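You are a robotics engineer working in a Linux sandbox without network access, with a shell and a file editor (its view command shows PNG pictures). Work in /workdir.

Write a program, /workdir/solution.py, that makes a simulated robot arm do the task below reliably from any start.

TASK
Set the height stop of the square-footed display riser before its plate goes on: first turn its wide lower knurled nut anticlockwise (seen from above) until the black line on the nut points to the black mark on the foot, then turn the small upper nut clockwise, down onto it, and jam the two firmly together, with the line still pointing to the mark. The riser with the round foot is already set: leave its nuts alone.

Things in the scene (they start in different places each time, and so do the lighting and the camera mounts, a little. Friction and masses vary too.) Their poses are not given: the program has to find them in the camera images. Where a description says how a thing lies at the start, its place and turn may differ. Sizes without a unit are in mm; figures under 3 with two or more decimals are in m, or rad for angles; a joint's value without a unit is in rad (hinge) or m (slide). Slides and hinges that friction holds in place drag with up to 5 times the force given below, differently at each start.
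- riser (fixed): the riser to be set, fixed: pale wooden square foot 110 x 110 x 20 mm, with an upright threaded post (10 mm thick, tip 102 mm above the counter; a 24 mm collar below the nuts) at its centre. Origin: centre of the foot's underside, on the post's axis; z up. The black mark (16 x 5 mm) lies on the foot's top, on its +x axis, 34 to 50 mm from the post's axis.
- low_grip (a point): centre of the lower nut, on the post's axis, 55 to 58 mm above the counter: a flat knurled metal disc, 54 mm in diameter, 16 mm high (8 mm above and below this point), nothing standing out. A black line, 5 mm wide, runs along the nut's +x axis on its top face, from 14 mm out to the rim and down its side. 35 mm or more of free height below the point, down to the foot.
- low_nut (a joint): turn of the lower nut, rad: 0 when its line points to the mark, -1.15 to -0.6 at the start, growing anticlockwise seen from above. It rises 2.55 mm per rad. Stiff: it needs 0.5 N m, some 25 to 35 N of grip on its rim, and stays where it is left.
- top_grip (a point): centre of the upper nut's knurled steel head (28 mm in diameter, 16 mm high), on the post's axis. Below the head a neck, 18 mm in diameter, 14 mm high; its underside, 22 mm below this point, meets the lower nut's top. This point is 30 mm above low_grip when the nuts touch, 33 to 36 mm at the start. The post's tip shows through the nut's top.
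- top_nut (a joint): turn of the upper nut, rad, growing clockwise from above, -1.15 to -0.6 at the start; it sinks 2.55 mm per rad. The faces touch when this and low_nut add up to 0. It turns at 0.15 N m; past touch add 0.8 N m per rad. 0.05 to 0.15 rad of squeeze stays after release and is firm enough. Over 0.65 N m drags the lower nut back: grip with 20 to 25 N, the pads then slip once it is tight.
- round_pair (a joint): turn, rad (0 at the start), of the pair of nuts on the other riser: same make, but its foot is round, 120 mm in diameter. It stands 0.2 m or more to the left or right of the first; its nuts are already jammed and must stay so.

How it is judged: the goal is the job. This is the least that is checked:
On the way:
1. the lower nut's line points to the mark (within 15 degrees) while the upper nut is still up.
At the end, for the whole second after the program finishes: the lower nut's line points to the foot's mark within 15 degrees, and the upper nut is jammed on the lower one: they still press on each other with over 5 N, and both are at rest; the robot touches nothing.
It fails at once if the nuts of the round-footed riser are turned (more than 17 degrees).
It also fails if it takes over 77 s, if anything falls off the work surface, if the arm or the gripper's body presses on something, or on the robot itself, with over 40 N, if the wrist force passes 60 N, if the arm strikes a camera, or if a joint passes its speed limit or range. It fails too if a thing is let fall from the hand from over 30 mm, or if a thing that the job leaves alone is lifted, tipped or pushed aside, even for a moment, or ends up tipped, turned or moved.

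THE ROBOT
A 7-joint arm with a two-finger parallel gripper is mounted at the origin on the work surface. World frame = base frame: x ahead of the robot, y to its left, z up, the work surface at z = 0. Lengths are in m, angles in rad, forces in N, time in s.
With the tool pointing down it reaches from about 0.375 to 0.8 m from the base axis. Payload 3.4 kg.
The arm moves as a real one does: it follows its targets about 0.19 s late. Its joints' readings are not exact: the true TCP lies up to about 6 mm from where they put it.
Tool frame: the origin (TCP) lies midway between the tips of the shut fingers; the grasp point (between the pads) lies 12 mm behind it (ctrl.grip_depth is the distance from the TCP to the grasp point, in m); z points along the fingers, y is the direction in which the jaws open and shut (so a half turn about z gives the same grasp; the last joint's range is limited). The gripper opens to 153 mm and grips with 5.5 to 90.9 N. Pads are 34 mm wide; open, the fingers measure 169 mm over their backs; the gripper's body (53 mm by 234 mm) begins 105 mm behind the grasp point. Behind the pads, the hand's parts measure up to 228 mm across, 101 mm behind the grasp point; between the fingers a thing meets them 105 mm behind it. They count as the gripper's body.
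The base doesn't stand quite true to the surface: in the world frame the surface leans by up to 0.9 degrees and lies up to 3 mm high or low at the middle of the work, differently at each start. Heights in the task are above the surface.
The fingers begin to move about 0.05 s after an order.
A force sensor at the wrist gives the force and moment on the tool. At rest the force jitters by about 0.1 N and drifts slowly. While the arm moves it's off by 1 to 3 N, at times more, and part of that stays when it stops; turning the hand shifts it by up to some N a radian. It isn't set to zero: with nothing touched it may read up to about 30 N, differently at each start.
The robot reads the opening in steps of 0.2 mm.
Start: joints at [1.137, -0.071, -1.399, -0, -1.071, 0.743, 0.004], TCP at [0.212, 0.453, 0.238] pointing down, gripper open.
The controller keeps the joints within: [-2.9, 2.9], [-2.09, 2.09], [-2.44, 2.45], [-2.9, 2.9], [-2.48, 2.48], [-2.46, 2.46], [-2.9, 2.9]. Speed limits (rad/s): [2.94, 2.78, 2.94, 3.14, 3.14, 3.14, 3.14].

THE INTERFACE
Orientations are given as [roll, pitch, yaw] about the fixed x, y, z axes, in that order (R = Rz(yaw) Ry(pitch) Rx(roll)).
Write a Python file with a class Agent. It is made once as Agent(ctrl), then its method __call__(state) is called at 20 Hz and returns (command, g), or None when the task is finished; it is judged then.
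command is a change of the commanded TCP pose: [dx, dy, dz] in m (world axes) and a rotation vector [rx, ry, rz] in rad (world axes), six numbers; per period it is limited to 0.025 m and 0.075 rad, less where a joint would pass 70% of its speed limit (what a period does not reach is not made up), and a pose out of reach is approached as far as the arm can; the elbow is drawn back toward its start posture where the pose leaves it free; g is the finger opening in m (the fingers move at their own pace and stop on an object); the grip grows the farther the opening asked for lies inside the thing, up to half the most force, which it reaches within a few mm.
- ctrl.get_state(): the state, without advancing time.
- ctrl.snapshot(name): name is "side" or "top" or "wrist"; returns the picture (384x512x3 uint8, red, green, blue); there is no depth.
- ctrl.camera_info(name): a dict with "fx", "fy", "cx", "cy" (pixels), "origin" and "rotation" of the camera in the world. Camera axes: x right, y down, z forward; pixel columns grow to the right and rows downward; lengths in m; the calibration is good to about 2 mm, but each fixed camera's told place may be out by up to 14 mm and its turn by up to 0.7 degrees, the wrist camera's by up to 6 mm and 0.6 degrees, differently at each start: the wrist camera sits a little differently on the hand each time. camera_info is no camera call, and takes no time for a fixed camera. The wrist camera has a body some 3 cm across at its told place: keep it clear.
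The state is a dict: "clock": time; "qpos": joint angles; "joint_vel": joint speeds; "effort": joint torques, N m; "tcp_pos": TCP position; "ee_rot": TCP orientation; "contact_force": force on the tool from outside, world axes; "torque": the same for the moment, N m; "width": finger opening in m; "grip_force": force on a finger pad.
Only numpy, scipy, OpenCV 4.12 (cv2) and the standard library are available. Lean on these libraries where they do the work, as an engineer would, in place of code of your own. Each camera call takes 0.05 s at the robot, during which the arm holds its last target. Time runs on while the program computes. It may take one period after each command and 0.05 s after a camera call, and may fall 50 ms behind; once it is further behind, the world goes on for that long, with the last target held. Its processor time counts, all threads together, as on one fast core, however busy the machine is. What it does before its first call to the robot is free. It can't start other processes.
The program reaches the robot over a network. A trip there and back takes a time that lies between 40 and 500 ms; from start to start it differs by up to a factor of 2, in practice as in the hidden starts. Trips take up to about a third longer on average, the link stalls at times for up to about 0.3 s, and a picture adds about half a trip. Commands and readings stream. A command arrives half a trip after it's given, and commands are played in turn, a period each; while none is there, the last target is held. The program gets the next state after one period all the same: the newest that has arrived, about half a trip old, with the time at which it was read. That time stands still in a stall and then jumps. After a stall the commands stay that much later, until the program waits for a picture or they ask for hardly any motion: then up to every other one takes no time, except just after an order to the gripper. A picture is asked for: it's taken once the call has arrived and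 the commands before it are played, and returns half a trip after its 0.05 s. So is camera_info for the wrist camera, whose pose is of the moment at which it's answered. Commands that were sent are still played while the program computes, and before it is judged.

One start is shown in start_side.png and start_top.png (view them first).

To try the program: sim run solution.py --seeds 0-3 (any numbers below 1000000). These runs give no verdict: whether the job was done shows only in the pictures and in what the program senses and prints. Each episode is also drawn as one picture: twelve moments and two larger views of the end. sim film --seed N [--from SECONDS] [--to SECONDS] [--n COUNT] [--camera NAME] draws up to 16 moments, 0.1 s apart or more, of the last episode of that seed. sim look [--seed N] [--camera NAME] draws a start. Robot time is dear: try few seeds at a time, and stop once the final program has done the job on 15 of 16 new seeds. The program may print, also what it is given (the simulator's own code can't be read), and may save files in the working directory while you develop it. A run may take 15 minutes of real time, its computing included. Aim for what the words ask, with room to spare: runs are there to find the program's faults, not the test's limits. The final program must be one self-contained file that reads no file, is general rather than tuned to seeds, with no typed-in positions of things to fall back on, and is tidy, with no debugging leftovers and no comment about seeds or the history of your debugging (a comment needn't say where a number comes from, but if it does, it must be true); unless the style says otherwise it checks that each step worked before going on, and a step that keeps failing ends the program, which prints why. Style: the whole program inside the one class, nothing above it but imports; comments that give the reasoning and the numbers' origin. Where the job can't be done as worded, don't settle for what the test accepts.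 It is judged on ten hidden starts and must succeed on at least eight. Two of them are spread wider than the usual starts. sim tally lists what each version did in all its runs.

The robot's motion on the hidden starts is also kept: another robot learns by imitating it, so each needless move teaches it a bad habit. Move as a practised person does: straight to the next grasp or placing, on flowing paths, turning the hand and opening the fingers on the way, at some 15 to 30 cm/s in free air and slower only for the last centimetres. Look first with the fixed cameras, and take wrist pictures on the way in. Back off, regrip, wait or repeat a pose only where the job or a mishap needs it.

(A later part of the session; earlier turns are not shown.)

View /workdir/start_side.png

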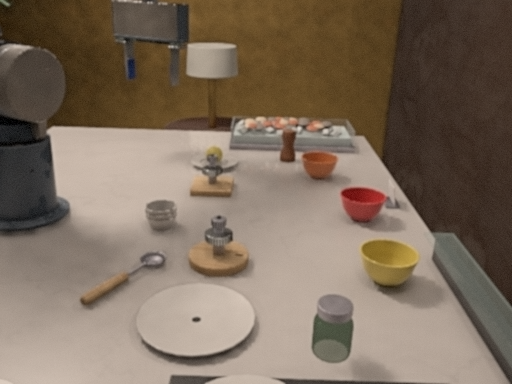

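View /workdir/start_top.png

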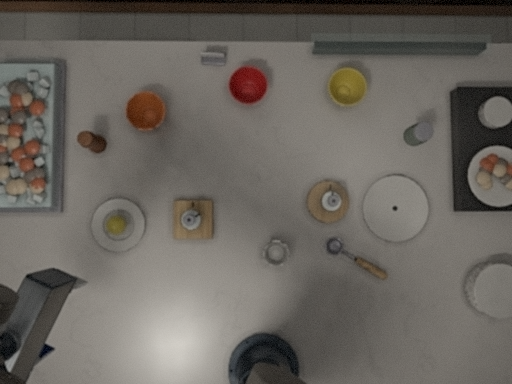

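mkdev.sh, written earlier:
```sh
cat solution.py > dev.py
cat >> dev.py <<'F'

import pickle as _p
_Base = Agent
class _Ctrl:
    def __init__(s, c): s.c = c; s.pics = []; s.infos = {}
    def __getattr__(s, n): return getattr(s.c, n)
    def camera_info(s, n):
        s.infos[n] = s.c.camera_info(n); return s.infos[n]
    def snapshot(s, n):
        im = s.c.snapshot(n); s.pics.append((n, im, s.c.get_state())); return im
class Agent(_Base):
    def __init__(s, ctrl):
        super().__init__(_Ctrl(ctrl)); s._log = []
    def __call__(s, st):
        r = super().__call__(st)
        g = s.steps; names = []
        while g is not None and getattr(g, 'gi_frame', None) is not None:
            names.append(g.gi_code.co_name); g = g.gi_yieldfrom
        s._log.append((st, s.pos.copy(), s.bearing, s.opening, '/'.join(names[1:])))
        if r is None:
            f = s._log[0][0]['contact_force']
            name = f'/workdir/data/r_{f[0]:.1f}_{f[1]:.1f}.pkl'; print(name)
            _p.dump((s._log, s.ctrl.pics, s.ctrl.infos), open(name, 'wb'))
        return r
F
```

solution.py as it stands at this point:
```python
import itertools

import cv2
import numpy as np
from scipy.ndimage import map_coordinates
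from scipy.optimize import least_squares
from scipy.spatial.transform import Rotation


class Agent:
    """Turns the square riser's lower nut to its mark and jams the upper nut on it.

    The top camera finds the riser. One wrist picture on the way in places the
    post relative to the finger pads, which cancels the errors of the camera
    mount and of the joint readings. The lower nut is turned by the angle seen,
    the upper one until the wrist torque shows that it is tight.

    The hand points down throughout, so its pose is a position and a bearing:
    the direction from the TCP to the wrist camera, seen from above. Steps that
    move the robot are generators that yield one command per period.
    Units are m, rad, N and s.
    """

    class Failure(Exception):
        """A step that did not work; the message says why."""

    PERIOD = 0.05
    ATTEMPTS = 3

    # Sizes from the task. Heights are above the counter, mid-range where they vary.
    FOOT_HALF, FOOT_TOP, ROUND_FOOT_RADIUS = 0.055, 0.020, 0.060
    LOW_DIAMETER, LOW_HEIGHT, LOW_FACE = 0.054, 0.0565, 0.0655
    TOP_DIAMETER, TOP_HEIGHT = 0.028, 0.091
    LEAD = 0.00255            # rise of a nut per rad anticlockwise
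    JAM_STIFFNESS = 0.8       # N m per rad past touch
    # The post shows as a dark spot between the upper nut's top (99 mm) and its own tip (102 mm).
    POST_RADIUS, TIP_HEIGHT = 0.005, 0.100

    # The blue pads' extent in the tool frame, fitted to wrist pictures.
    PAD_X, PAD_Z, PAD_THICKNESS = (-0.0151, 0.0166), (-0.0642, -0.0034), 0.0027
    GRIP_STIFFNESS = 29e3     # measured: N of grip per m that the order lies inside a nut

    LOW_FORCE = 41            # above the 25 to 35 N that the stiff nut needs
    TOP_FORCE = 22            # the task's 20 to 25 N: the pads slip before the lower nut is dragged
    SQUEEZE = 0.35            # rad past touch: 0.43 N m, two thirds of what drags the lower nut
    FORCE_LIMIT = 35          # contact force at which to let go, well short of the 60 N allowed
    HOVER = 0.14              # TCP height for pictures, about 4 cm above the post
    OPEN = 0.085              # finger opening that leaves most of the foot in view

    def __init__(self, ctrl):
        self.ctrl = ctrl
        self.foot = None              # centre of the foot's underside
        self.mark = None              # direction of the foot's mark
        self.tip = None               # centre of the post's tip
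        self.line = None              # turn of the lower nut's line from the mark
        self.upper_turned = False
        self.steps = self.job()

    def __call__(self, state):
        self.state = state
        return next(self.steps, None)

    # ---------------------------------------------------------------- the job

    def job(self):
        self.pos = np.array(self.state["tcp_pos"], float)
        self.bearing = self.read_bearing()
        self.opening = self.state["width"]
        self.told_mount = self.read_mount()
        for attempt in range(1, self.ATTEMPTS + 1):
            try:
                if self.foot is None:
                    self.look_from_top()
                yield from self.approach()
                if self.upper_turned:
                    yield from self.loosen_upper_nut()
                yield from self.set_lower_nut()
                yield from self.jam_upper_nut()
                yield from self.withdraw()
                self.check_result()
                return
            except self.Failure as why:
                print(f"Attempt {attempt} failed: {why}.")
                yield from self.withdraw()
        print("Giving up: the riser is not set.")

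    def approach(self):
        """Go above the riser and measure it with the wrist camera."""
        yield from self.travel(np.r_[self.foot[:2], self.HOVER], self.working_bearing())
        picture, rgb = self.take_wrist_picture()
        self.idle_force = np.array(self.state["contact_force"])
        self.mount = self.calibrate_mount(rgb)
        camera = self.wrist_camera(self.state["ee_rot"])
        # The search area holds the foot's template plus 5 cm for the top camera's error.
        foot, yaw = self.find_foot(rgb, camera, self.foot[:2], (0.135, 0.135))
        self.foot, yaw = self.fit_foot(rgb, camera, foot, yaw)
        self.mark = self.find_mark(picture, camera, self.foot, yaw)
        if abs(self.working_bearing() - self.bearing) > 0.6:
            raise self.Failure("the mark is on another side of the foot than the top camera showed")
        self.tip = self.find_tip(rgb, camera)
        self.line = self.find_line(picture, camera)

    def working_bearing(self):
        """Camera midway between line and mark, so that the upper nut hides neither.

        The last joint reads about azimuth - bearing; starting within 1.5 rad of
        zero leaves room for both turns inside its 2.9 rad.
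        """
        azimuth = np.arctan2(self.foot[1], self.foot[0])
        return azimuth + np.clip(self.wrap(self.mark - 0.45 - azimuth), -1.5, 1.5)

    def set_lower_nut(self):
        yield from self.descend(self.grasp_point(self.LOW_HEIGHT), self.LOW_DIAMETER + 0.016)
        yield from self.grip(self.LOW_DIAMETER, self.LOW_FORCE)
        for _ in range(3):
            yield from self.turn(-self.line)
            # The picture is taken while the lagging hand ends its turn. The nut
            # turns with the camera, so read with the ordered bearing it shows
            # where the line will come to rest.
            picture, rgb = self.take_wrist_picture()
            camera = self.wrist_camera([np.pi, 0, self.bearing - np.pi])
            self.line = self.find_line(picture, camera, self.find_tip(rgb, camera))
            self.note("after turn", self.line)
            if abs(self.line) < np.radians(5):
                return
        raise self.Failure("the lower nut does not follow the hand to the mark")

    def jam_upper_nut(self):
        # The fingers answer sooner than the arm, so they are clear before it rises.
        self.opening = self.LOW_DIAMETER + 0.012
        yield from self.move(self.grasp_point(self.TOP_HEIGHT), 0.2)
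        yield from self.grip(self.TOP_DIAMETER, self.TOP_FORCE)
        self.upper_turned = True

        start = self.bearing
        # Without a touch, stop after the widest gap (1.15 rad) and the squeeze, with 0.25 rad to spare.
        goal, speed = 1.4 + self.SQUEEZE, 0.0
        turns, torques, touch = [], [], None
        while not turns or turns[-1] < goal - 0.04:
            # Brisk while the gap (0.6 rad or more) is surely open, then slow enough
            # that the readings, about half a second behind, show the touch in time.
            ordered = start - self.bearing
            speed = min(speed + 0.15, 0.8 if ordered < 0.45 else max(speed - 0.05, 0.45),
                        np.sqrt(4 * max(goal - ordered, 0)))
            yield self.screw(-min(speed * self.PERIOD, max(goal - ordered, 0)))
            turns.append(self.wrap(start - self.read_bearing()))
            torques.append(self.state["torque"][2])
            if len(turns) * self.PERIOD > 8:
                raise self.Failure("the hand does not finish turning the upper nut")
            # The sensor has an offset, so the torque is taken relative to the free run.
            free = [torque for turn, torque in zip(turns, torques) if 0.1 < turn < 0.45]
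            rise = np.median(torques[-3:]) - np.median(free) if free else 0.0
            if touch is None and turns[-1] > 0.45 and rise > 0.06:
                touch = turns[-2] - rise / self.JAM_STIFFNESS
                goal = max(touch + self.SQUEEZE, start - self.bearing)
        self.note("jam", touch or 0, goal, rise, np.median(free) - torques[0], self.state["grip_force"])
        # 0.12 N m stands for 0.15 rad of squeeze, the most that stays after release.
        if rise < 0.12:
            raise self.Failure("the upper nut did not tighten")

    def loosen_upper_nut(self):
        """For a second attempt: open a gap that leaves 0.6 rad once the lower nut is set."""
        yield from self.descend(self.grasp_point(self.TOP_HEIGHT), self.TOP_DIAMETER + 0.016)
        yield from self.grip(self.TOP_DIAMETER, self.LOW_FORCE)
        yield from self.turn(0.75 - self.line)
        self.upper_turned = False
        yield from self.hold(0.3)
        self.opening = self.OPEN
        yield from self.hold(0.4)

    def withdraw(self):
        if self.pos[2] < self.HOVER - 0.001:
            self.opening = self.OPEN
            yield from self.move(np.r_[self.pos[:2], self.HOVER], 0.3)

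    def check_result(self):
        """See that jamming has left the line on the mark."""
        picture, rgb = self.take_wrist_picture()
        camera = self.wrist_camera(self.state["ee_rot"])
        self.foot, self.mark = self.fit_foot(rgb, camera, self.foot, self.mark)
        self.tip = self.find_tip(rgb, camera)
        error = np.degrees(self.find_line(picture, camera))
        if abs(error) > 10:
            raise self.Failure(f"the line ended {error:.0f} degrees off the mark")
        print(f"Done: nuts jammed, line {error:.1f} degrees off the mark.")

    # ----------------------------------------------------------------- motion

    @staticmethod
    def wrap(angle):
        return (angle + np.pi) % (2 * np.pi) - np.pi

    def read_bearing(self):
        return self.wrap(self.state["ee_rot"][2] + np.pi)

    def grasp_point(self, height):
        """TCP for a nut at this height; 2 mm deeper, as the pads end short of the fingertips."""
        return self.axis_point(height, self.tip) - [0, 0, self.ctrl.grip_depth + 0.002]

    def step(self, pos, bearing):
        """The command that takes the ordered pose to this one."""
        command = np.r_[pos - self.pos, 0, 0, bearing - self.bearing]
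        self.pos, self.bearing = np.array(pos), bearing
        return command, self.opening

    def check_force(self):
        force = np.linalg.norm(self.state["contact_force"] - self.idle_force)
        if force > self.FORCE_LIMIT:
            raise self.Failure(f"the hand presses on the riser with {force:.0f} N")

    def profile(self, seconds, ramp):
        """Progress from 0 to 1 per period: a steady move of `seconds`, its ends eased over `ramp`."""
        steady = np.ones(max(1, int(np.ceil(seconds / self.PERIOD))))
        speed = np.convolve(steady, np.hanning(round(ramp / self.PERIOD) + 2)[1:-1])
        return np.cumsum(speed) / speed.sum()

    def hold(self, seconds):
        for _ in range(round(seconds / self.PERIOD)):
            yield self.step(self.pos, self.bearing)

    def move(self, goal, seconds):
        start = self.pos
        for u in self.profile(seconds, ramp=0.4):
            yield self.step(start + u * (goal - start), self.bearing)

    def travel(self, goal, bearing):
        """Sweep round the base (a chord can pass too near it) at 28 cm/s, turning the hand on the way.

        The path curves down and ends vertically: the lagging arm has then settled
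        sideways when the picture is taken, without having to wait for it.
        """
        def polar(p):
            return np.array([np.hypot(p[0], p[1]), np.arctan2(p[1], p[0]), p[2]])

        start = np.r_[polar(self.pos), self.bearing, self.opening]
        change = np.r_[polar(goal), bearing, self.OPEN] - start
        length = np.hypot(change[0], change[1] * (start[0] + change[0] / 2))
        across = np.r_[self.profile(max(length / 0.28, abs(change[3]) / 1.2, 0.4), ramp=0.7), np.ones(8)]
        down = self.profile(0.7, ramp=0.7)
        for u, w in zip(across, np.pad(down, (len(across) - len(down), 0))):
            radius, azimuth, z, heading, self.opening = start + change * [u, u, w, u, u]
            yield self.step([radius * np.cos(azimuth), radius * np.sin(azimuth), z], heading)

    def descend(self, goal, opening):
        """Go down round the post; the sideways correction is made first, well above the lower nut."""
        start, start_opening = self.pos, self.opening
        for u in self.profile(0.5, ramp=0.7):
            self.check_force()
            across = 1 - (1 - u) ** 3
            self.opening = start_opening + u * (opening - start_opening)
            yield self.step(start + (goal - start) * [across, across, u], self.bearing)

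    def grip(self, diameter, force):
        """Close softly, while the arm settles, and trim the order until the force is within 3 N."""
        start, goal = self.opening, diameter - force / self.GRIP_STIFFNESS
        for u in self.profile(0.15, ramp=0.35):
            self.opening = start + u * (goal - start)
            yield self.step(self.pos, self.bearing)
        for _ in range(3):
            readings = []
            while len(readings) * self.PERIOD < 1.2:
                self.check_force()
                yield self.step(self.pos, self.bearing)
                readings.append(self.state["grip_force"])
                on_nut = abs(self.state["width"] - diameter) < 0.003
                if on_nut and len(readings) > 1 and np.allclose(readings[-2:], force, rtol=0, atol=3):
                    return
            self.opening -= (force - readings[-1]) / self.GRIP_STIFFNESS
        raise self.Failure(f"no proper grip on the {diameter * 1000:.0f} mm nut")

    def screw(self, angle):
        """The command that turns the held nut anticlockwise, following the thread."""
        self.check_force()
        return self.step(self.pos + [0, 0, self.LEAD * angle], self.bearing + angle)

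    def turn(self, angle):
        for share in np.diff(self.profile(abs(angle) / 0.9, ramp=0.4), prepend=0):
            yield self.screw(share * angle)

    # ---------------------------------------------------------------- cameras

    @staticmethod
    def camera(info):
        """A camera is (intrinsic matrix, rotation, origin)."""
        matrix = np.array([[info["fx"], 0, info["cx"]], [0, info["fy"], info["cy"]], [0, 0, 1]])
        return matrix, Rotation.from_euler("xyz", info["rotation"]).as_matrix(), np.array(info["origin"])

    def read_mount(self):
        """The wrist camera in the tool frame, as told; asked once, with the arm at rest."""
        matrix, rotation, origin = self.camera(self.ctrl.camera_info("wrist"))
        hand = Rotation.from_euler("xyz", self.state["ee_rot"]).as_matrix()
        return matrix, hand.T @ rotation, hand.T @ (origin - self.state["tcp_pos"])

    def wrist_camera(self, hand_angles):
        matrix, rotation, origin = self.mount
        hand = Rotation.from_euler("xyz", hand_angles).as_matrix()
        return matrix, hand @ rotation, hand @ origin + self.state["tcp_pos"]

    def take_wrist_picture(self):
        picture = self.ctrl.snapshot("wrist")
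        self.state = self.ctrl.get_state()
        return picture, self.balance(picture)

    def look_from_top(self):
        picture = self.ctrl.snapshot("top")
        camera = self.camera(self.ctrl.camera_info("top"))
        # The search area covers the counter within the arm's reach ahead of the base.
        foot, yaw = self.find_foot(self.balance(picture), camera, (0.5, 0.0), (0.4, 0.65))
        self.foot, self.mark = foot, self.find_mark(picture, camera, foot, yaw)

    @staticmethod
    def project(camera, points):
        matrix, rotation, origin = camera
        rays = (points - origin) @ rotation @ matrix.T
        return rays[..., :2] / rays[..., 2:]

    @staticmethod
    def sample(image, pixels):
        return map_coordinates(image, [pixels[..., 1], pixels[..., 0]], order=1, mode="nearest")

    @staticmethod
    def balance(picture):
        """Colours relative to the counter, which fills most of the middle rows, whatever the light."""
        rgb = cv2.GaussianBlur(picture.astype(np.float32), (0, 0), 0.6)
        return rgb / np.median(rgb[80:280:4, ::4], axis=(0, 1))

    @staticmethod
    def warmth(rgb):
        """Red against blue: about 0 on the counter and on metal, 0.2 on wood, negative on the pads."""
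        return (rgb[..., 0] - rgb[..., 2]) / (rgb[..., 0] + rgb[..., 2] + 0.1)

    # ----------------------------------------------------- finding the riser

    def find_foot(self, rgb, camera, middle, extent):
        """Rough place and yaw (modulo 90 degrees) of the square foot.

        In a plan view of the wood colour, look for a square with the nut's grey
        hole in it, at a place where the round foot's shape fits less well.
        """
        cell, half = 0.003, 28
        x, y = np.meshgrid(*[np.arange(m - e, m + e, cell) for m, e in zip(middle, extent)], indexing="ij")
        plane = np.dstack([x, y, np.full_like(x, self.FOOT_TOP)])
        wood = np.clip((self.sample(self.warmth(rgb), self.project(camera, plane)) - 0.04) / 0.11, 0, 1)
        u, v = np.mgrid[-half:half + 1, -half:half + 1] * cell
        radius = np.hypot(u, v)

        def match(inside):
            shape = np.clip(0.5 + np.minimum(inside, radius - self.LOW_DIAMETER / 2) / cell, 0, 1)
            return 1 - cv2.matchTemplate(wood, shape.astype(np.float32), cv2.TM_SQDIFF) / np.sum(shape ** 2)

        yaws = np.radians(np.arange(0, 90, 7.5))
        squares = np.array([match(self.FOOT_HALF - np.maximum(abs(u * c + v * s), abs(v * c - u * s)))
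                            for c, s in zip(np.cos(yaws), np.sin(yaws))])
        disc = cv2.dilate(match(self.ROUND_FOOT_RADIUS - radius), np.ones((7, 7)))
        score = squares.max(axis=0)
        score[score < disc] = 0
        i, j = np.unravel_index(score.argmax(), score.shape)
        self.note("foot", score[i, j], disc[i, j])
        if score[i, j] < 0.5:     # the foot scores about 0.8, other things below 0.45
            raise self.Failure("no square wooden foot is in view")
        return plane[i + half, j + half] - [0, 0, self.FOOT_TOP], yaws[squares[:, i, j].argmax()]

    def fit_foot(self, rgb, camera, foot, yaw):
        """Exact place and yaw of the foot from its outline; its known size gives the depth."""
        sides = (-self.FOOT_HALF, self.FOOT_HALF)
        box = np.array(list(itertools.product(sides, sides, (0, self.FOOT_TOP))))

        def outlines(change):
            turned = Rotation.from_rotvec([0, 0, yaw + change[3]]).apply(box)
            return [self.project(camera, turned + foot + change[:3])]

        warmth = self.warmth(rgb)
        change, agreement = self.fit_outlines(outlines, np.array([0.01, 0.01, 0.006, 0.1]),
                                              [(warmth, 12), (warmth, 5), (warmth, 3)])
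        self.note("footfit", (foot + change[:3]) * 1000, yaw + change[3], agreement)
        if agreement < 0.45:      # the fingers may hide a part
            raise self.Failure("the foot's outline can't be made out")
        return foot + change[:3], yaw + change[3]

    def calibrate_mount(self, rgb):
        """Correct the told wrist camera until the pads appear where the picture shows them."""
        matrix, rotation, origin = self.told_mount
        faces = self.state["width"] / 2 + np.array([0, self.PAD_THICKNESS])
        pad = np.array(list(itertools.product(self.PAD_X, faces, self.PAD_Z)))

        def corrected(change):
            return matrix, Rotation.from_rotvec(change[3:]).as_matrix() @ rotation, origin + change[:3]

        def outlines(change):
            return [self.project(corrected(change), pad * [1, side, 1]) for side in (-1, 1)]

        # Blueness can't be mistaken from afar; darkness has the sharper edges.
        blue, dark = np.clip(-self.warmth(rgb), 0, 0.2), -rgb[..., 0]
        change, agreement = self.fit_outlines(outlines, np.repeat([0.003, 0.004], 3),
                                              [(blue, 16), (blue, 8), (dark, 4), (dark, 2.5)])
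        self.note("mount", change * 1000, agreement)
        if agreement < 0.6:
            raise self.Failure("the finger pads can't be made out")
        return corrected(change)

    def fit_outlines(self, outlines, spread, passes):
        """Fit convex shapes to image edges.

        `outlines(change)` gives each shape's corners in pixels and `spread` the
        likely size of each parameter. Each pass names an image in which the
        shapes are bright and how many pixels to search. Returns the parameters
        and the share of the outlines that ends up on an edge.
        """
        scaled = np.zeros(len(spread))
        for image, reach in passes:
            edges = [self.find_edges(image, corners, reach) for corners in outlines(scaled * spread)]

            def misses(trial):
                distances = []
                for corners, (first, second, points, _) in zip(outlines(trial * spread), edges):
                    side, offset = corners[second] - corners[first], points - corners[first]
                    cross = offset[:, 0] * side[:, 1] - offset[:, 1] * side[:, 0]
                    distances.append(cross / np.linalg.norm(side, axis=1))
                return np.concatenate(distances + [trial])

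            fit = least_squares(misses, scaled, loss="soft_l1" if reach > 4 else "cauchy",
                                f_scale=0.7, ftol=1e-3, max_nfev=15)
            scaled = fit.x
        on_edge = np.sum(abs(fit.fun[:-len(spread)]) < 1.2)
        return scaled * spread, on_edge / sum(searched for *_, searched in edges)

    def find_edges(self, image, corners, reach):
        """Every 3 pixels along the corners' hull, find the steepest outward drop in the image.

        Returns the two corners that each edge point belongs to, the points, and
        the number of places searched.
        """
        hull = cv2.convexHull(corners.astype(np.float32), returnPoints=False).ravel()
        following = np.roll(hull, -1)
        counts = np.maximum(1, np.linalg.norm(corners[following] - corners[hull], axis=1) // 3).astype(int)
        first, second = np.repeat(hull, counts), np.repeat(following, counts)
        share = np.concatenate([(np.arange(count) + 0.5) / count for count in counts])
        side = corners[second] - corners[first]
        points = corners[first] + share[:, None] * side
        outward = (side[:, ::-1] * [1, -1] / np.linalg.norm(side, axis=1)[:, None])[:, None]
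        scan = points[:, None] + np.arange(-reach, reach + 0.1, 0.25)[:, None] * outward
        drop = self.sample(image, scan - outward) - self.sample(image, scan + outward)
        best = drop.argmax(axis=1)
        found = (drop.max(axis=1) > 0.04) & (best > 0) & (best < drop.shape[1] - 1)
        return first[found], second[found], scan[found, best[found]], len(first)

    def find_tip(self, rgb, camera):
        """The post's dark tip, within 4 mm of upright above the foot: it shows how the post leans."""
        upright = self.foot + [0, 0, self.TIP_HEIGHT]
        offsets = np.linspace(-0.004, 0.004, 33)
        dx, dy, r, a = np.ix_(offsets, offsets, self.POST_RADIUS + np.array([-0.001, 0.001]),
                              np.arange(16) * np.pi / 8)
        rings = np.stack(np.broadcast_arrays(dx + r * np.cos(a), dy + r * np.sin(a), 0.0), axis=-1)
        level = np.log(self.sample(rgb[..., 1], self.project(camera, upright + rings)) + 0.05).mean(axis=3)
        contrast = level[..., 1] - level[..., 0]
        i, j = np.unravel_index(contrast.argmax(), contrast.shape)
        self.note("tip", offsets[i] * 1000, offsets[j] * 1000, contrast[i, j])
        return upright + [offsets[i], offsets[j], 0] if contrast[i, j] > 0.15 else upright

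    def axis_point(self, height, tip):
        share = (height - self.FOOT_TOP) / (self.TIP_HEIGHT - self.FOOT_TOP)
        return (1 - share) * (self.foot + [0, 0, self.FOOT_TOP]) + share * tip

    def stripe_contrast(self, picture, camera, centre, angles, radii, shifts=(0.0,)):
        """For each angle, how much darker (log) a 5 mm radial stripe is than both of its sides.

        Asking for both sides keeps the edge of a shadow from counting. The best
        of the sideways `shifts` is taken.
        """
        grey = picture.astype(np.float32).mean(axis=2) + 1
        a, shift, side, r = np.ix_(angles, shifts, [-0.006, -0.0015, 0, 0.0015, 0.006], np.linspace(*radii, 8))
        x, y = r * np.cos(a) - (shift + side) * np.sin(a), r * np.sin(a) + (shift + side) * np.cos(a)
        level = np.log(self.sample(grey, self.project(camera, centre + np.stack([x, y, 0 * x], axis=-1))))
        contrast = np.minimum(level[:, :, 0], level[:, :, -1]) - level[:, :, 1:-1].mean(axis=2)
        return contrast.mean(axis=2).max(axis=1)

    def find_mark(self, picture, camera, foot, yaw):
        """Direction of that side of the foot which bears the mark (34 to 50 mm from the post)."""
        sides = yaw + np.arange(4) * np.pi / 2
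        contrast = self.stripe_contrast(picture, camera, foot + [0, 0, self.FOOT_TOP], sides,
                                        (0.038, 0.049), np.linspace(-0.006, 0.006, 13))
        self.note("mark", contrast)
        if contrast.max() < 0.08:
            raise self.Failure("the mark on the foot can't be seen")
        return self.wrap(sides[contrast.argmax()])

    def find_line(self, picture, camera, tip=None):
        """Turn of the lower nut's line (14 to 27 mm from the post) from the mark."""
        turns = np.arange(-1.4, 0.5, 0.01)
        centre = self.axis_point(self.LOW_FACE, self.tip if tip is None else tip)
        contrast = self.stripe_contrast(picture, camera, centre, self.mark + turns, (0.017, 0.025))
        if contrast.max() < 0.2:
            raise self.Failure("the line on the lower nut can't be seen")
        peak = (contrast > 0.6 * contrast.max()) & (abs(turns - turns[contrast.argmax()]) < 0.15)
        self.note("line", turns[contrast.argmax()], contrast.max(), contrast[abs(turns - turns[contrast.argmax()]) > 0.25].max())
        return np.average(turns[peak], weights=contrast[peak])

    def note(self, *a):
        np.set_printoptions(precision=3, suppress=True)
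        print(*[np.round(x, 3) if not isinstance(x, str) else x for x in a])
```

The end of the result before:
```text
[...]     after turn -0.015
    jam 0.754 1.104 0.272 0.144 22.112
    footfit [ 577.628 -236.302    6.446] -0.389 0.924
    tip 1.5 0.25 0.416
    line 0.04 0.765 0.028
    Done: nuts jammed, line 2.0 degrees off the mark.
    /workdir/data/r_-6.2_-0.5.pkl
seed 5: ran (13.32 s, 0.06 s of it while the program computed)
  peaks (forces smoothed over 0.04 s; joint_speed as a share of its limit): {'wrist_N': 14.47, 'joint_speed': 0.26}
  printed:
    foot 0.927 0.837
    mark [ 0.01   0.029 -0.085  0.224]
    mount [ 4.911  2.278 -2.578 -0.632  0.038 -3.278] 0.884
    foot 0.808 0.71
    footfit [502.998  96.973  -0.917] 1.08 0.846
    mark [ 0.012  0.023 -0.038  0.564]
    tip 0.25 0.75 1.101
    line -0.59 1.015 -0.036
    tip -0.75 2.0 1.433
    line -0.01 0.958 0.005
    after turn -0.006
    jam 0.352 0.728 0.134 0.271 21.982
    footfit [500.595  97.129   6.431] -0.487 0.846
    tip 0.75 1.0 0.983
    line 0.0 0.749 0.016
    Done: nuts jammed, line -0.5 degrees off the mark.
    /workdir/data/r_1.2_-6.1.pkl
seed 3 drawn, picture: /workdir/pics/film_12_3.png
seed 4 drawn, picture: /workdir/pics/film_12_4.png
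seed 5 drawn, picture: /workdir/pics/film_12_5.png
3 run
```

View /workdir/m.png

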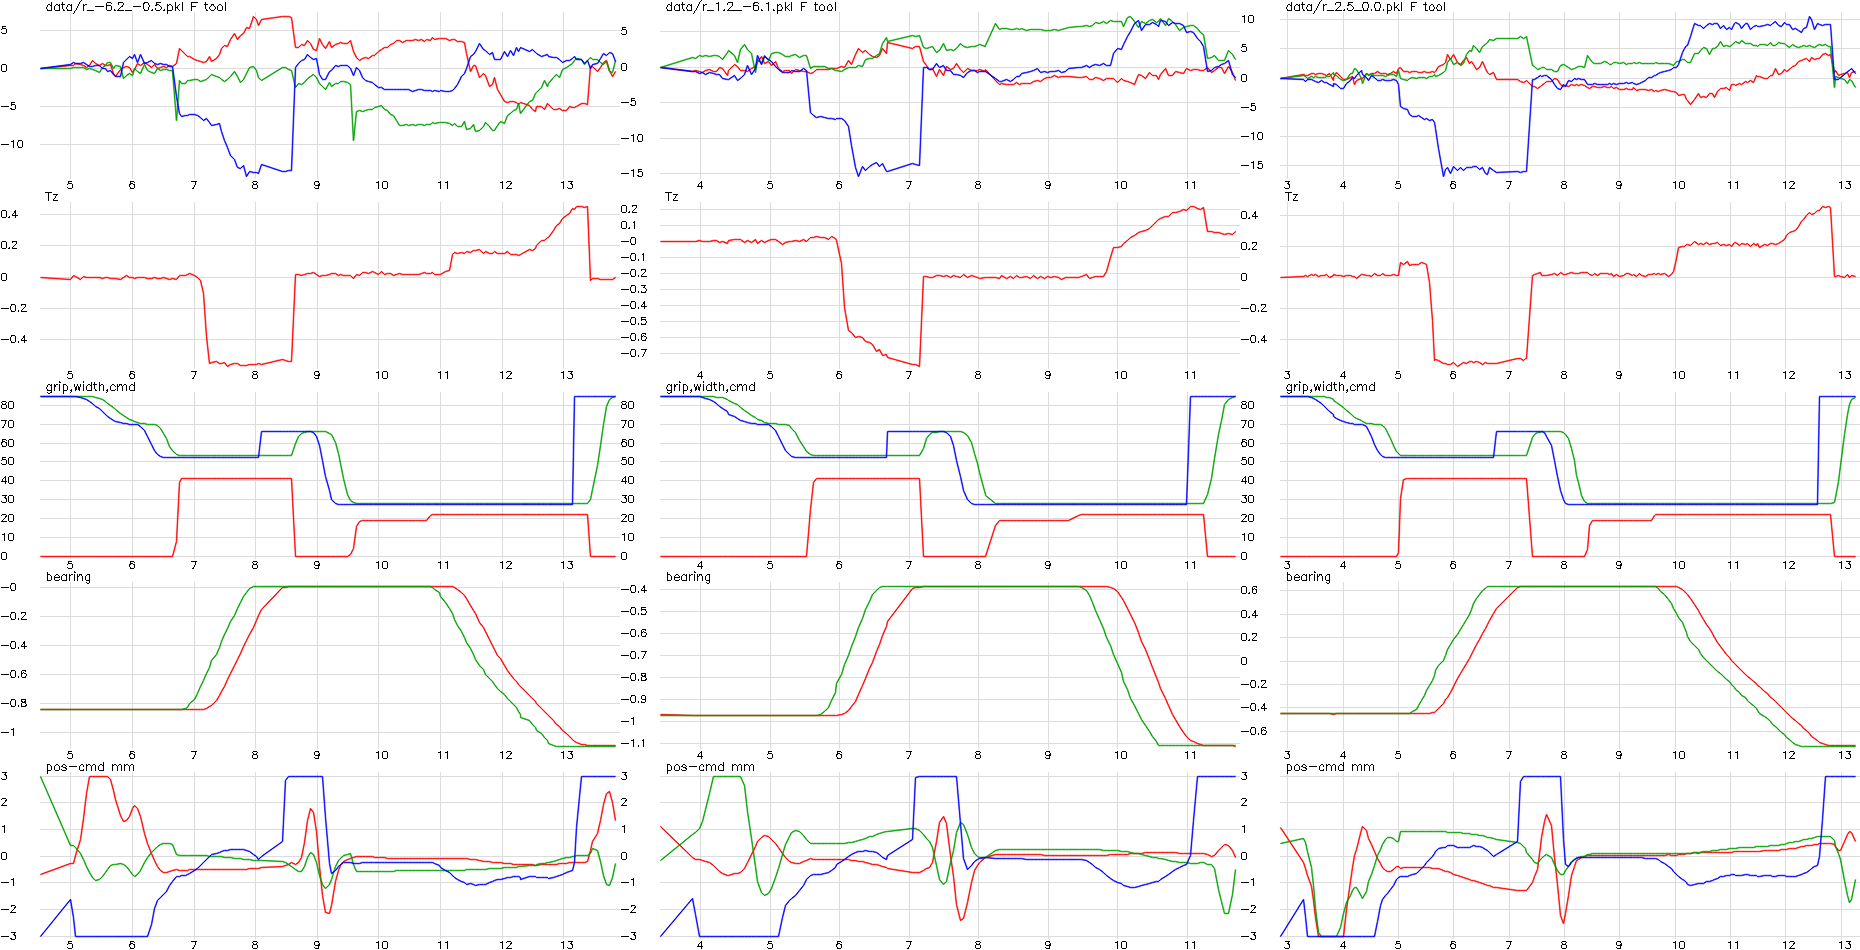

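```bash
cd /workdir; cat > drift.py <<'E'
import pickle,sys,numpy as np,cv2
src=open('plot.py').read().split('cols=[]')[0]; exec(src)
cols=[]
for f in sys.argv[1:]:
    L=pickle.load(open(f,'rb'))[0]
    g=lambda k:np.array([l[0][k] for l in L]); t=g('clock')
    cols.append(np.vstack([panel(t,g('torque').T,f+' torque',H=260),panel(t,g('contact_force').T,'F'),panel(t,[g('qpos')[:,6],g('qpos')[:,0]],'q7,q1'),panel(t,[g('effort')[:,6]],'effort7',H=260)]))
cv2.imwrite('m.png',np.hstack(cols))
E
python3 drift.py data/r_1.2* data/r_-6.2* old/r_0.8*
```

View /workdir/m.png

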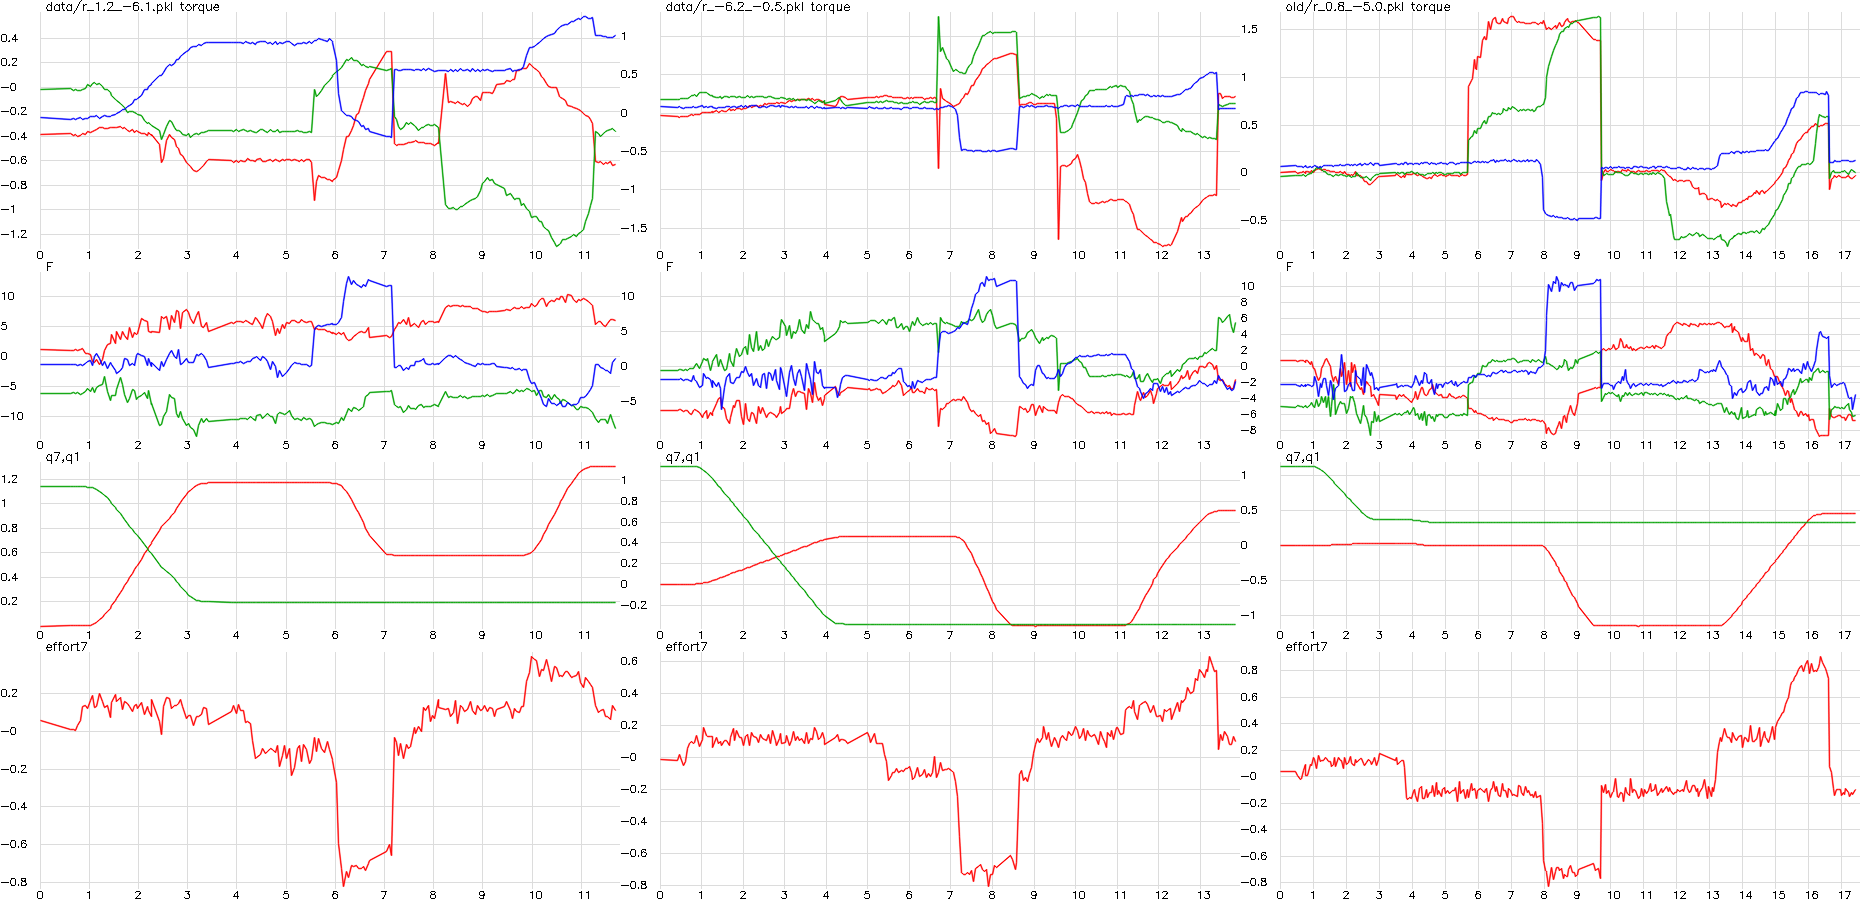

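```bash
cd /workdir; python3 - <<'E'
s=open('solution.py').read()
old=s[s.index("        start = self.bearing\n        # Without"):s.index("    def loosen_upper_nut")]
new='''        # The touch shows as a rise of the last joint's effort over the free run. (The
        # wrist sensor won't do: its offset can drift with the turn at half that rate.)
        start, speed, turns, efforts, rise = self.bearing, 0.0, [], [], 0.0
        while rise < self.TOUCH_TORQUE:
            # The widest gap is 1.15 rad; the rest allows for the squeeze and the readings' delay.
            if start - self.bearing > 1.9:
                raise self.Failure("the upper nut does not tighten")
            speed = min(speed + 0.125, self.JAM_SPEED)
            yield self.screw(-speed * self.PERIOD)
            turn = self.wrap(start - self.read_bearing())
            if turn > 0.1 and (not turns or turn != turns[-1]):      # a stalled link repeats its reading
                turns.append(turn)
                efforts.append(self.state["effort"][6])
            if turn > 0.5:        # the gap is 0.6 rad or more, so all before this was free
                free = np.mean(efforts[:max(1, np.searchsorted(turns, 0.5))])
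                rise = np.mean(efforts[-5:]) - free

        # The orders are now some 0.2 rad ahead of the readings. Easing out from here
        # ends about 0.4 rad past touch, near 0.45 N m; if later, the pads slip.
        for share in (0.75, 0.5, 0.25):
            yield self.screw(-share * speed * self.PERIOD)
        for _ in range(30):
            if abs(self.wrap(self.read_bearing() - self.bearing)) < 0.04:
                break
            yield self.step(self.pos, self.bearing)
        self.note("jam", turns[-1], start - self.bearing, free, self.state["effort"][6] - free, self.state["grip_force"])
        self.holding_torque = self.state["torque"][2]

'''
s=s.replace(old,new)
s=s.replace('''    JAM_STIFFNESS = 0.8       # N m per rad past touch
''','')
s=s.replace('''    SQUEEZE = 0.35            # rad past touch: 0.43 N m, two thirds of what drags the lower nut
''','''    JAM_SPEED = 0.5           # rad/s, slow enough to stop in time on readings that lag by about 0.4 s
    TOUCH_TORQUE = 0.1        # N m over the free run: 0.125 rad past touch, well above the noise
    JAMMED_TORQUE = 0.27      # N m: the nut's own 0.15 plus 0.15 rad of squeeze, the most that stays
''')
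s=s.replace('''    GRIP_STIFFNESS = 29e3     # measured: N of grip per m that the order lies inside a nut
''','''    # Measured on the nuts: the grip sets in 0.1 mm inside the rim and grows by 29 N per mm.
    GRIP_SLACK, GRIP_STIFFNESS = 0.0001, 29e3
''').replace("diameter - force / self","diameter - self.GRIP_SLACK - force / self")
s=s.replace('''        """See that jamming has left the line on the mark."""
        picture, rgb = self.take_wrist_picture()
''','''        """See that the upper nut was tight and that jamming has left the line on the mark."""
        picture, rgb = self.take_wrist_picture()
        # The hand has not turned since it let go, so the sensor's offset drops out.
        torque = self.holding_torque - self.state["torque"][2]
        if torque < self.JAMMED_TORQUE:
            raise self.Failure(f"the upper nut was tightened with only {torque:.2f} N m")
''').replace('f"Done: nuts jammed, line','f"Done: nuts jammed with {torque:.2f} N m, line')
s=s.replace("        self.upper_turned = False\n        self.steps","        self.upper_turned = False\n        self.holding_torque = None    # wrist torque reading just before the upper nut is let go\n        self.steps")
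s=s.replace("the upper one until the wrist torque shows","the upper one until the torque shows")
open('solution.py','w').write(s)
E
mv data/r_* old/; bash mkdev.sh; sim run dev.py --seeds 5-7; python3 plot.py data/r_*
```

View /workdir/m.png

```text
seed 5: ran (14.91 s)
  peaks (forces smoothed over 0.04 s; joint_speed as a share of its limit): {'wrist_N': 15.0, 'joint_speed': 0.26}
  printed:
    foot 0.927 0.837
    mark [ 0.01   0.029 -0.085  0.224]
    mount [ 4.839  2.313 -2.563 -0.789  0.169 -4.117] 0.899
    foot 0.809 0.71
    footfit [502.515  97.056  -0.504] 1.082 0.823
    mark [ 0.009  0.018 -0.04   0.56 ]
    tip 0.25 1.0 1.115
    line -0.59 0.962 -0.044
    tip 0.0 1.75 1.455
    line 0.0 1.04 0.041
    after turn -0.008
    jam 1.113 1.35 0.311 0.298 21.619
    footfit [501.221  97.674   5.463] -0.492 0.917
    tip 0.5 0.5 0.691
    line 0.03 0.945 0.049
    Done: nuts jammed with 0.58 N m, line 1.5 degrees off the mark.
    /workdir/data/r_1.2_-6.1.pkl
seed 6: ran (17.22 s)
  peaks (forces smoothed over 0.04 s; joint_speed as a share of its limit): {'wrist_N': 16.75, 'joint_speed': 0.27}
  printed:
    foot 0.886 0.776
    mark [0.275 0.007 0.034 0.003]
    mount [ 0.311  2.731  3.808  3.018 -0.974  2.642] 0.993
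    foot 0.814 0.681
    footfit [ 595.71  -178.707   -1.138] 0.266 0.783
    mark [0.795 0.031 0.062 0.004]
    tip 1.5 1.0 1.024
    line -1.05 1.114 0.002
    tip 2.0 0.75 1.105
    line -0.04 1.064 0.023
    after turn -0.041
    jam 1.409 1.675 0.263 0.356 21.642
    footfit [ 594.042 -173.731   -1.343] 0.262 0.84
    tip 1.5 -1.0 0.711
    line -0.01 1.194 0.079
    Done: nuts jammed with 0.54 N m, line -0.5 degrees off the mark.
    /workdir/data/r_-2.7_6.9.pkl
seed 7: ran (16.13 s, 0.05 s of it while the program computed)
  peaks (forces smoothed over 0.04 s; joint_speed as a share of its limit): {'wrist_N': 16.19, 'joint_speed': 0.28}
  printed:
    foot 0.872 0.754
    mark [ 0.003 -0.1   -0.091  0.353]
    mount [ 0.688 -2.278  0.402 -1.681 -0.681 11.811] 0.94
    foot 0.81 0.678
    footfit [588.104 144.767   2.533] 1.058 0.916
    mark [ 0.012 -0.06  -0.04   0.906]
    tip 1.0 0.0 0.864
    line -0.89 1.027 0.039
    tip 0.0 0.0 1.078
    line -0.02 0.931 -0.026
    after turn -0.039
    jam 1.255 1.575 0.285 0.36 21.641
    footfit [588.28  146.107   7.77 ] -0.509 0.955
    tip 0.25 -1.0 0.602
    line 0.03 1.227 -0.046
    Done: nuts jammed with 0.60 N m, line 2.0 degrees off the mark.
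    /workdir/data/r_1.5_-4.9.pkl
seed 5 drawn, picture: /workdir/pics/film_15_5.png
seed 6 drawn, picture: /workdir/pics/film_15_6.png
seed 7 drawn, picture: /workdir/pics/film_15_7.png
3 run
```

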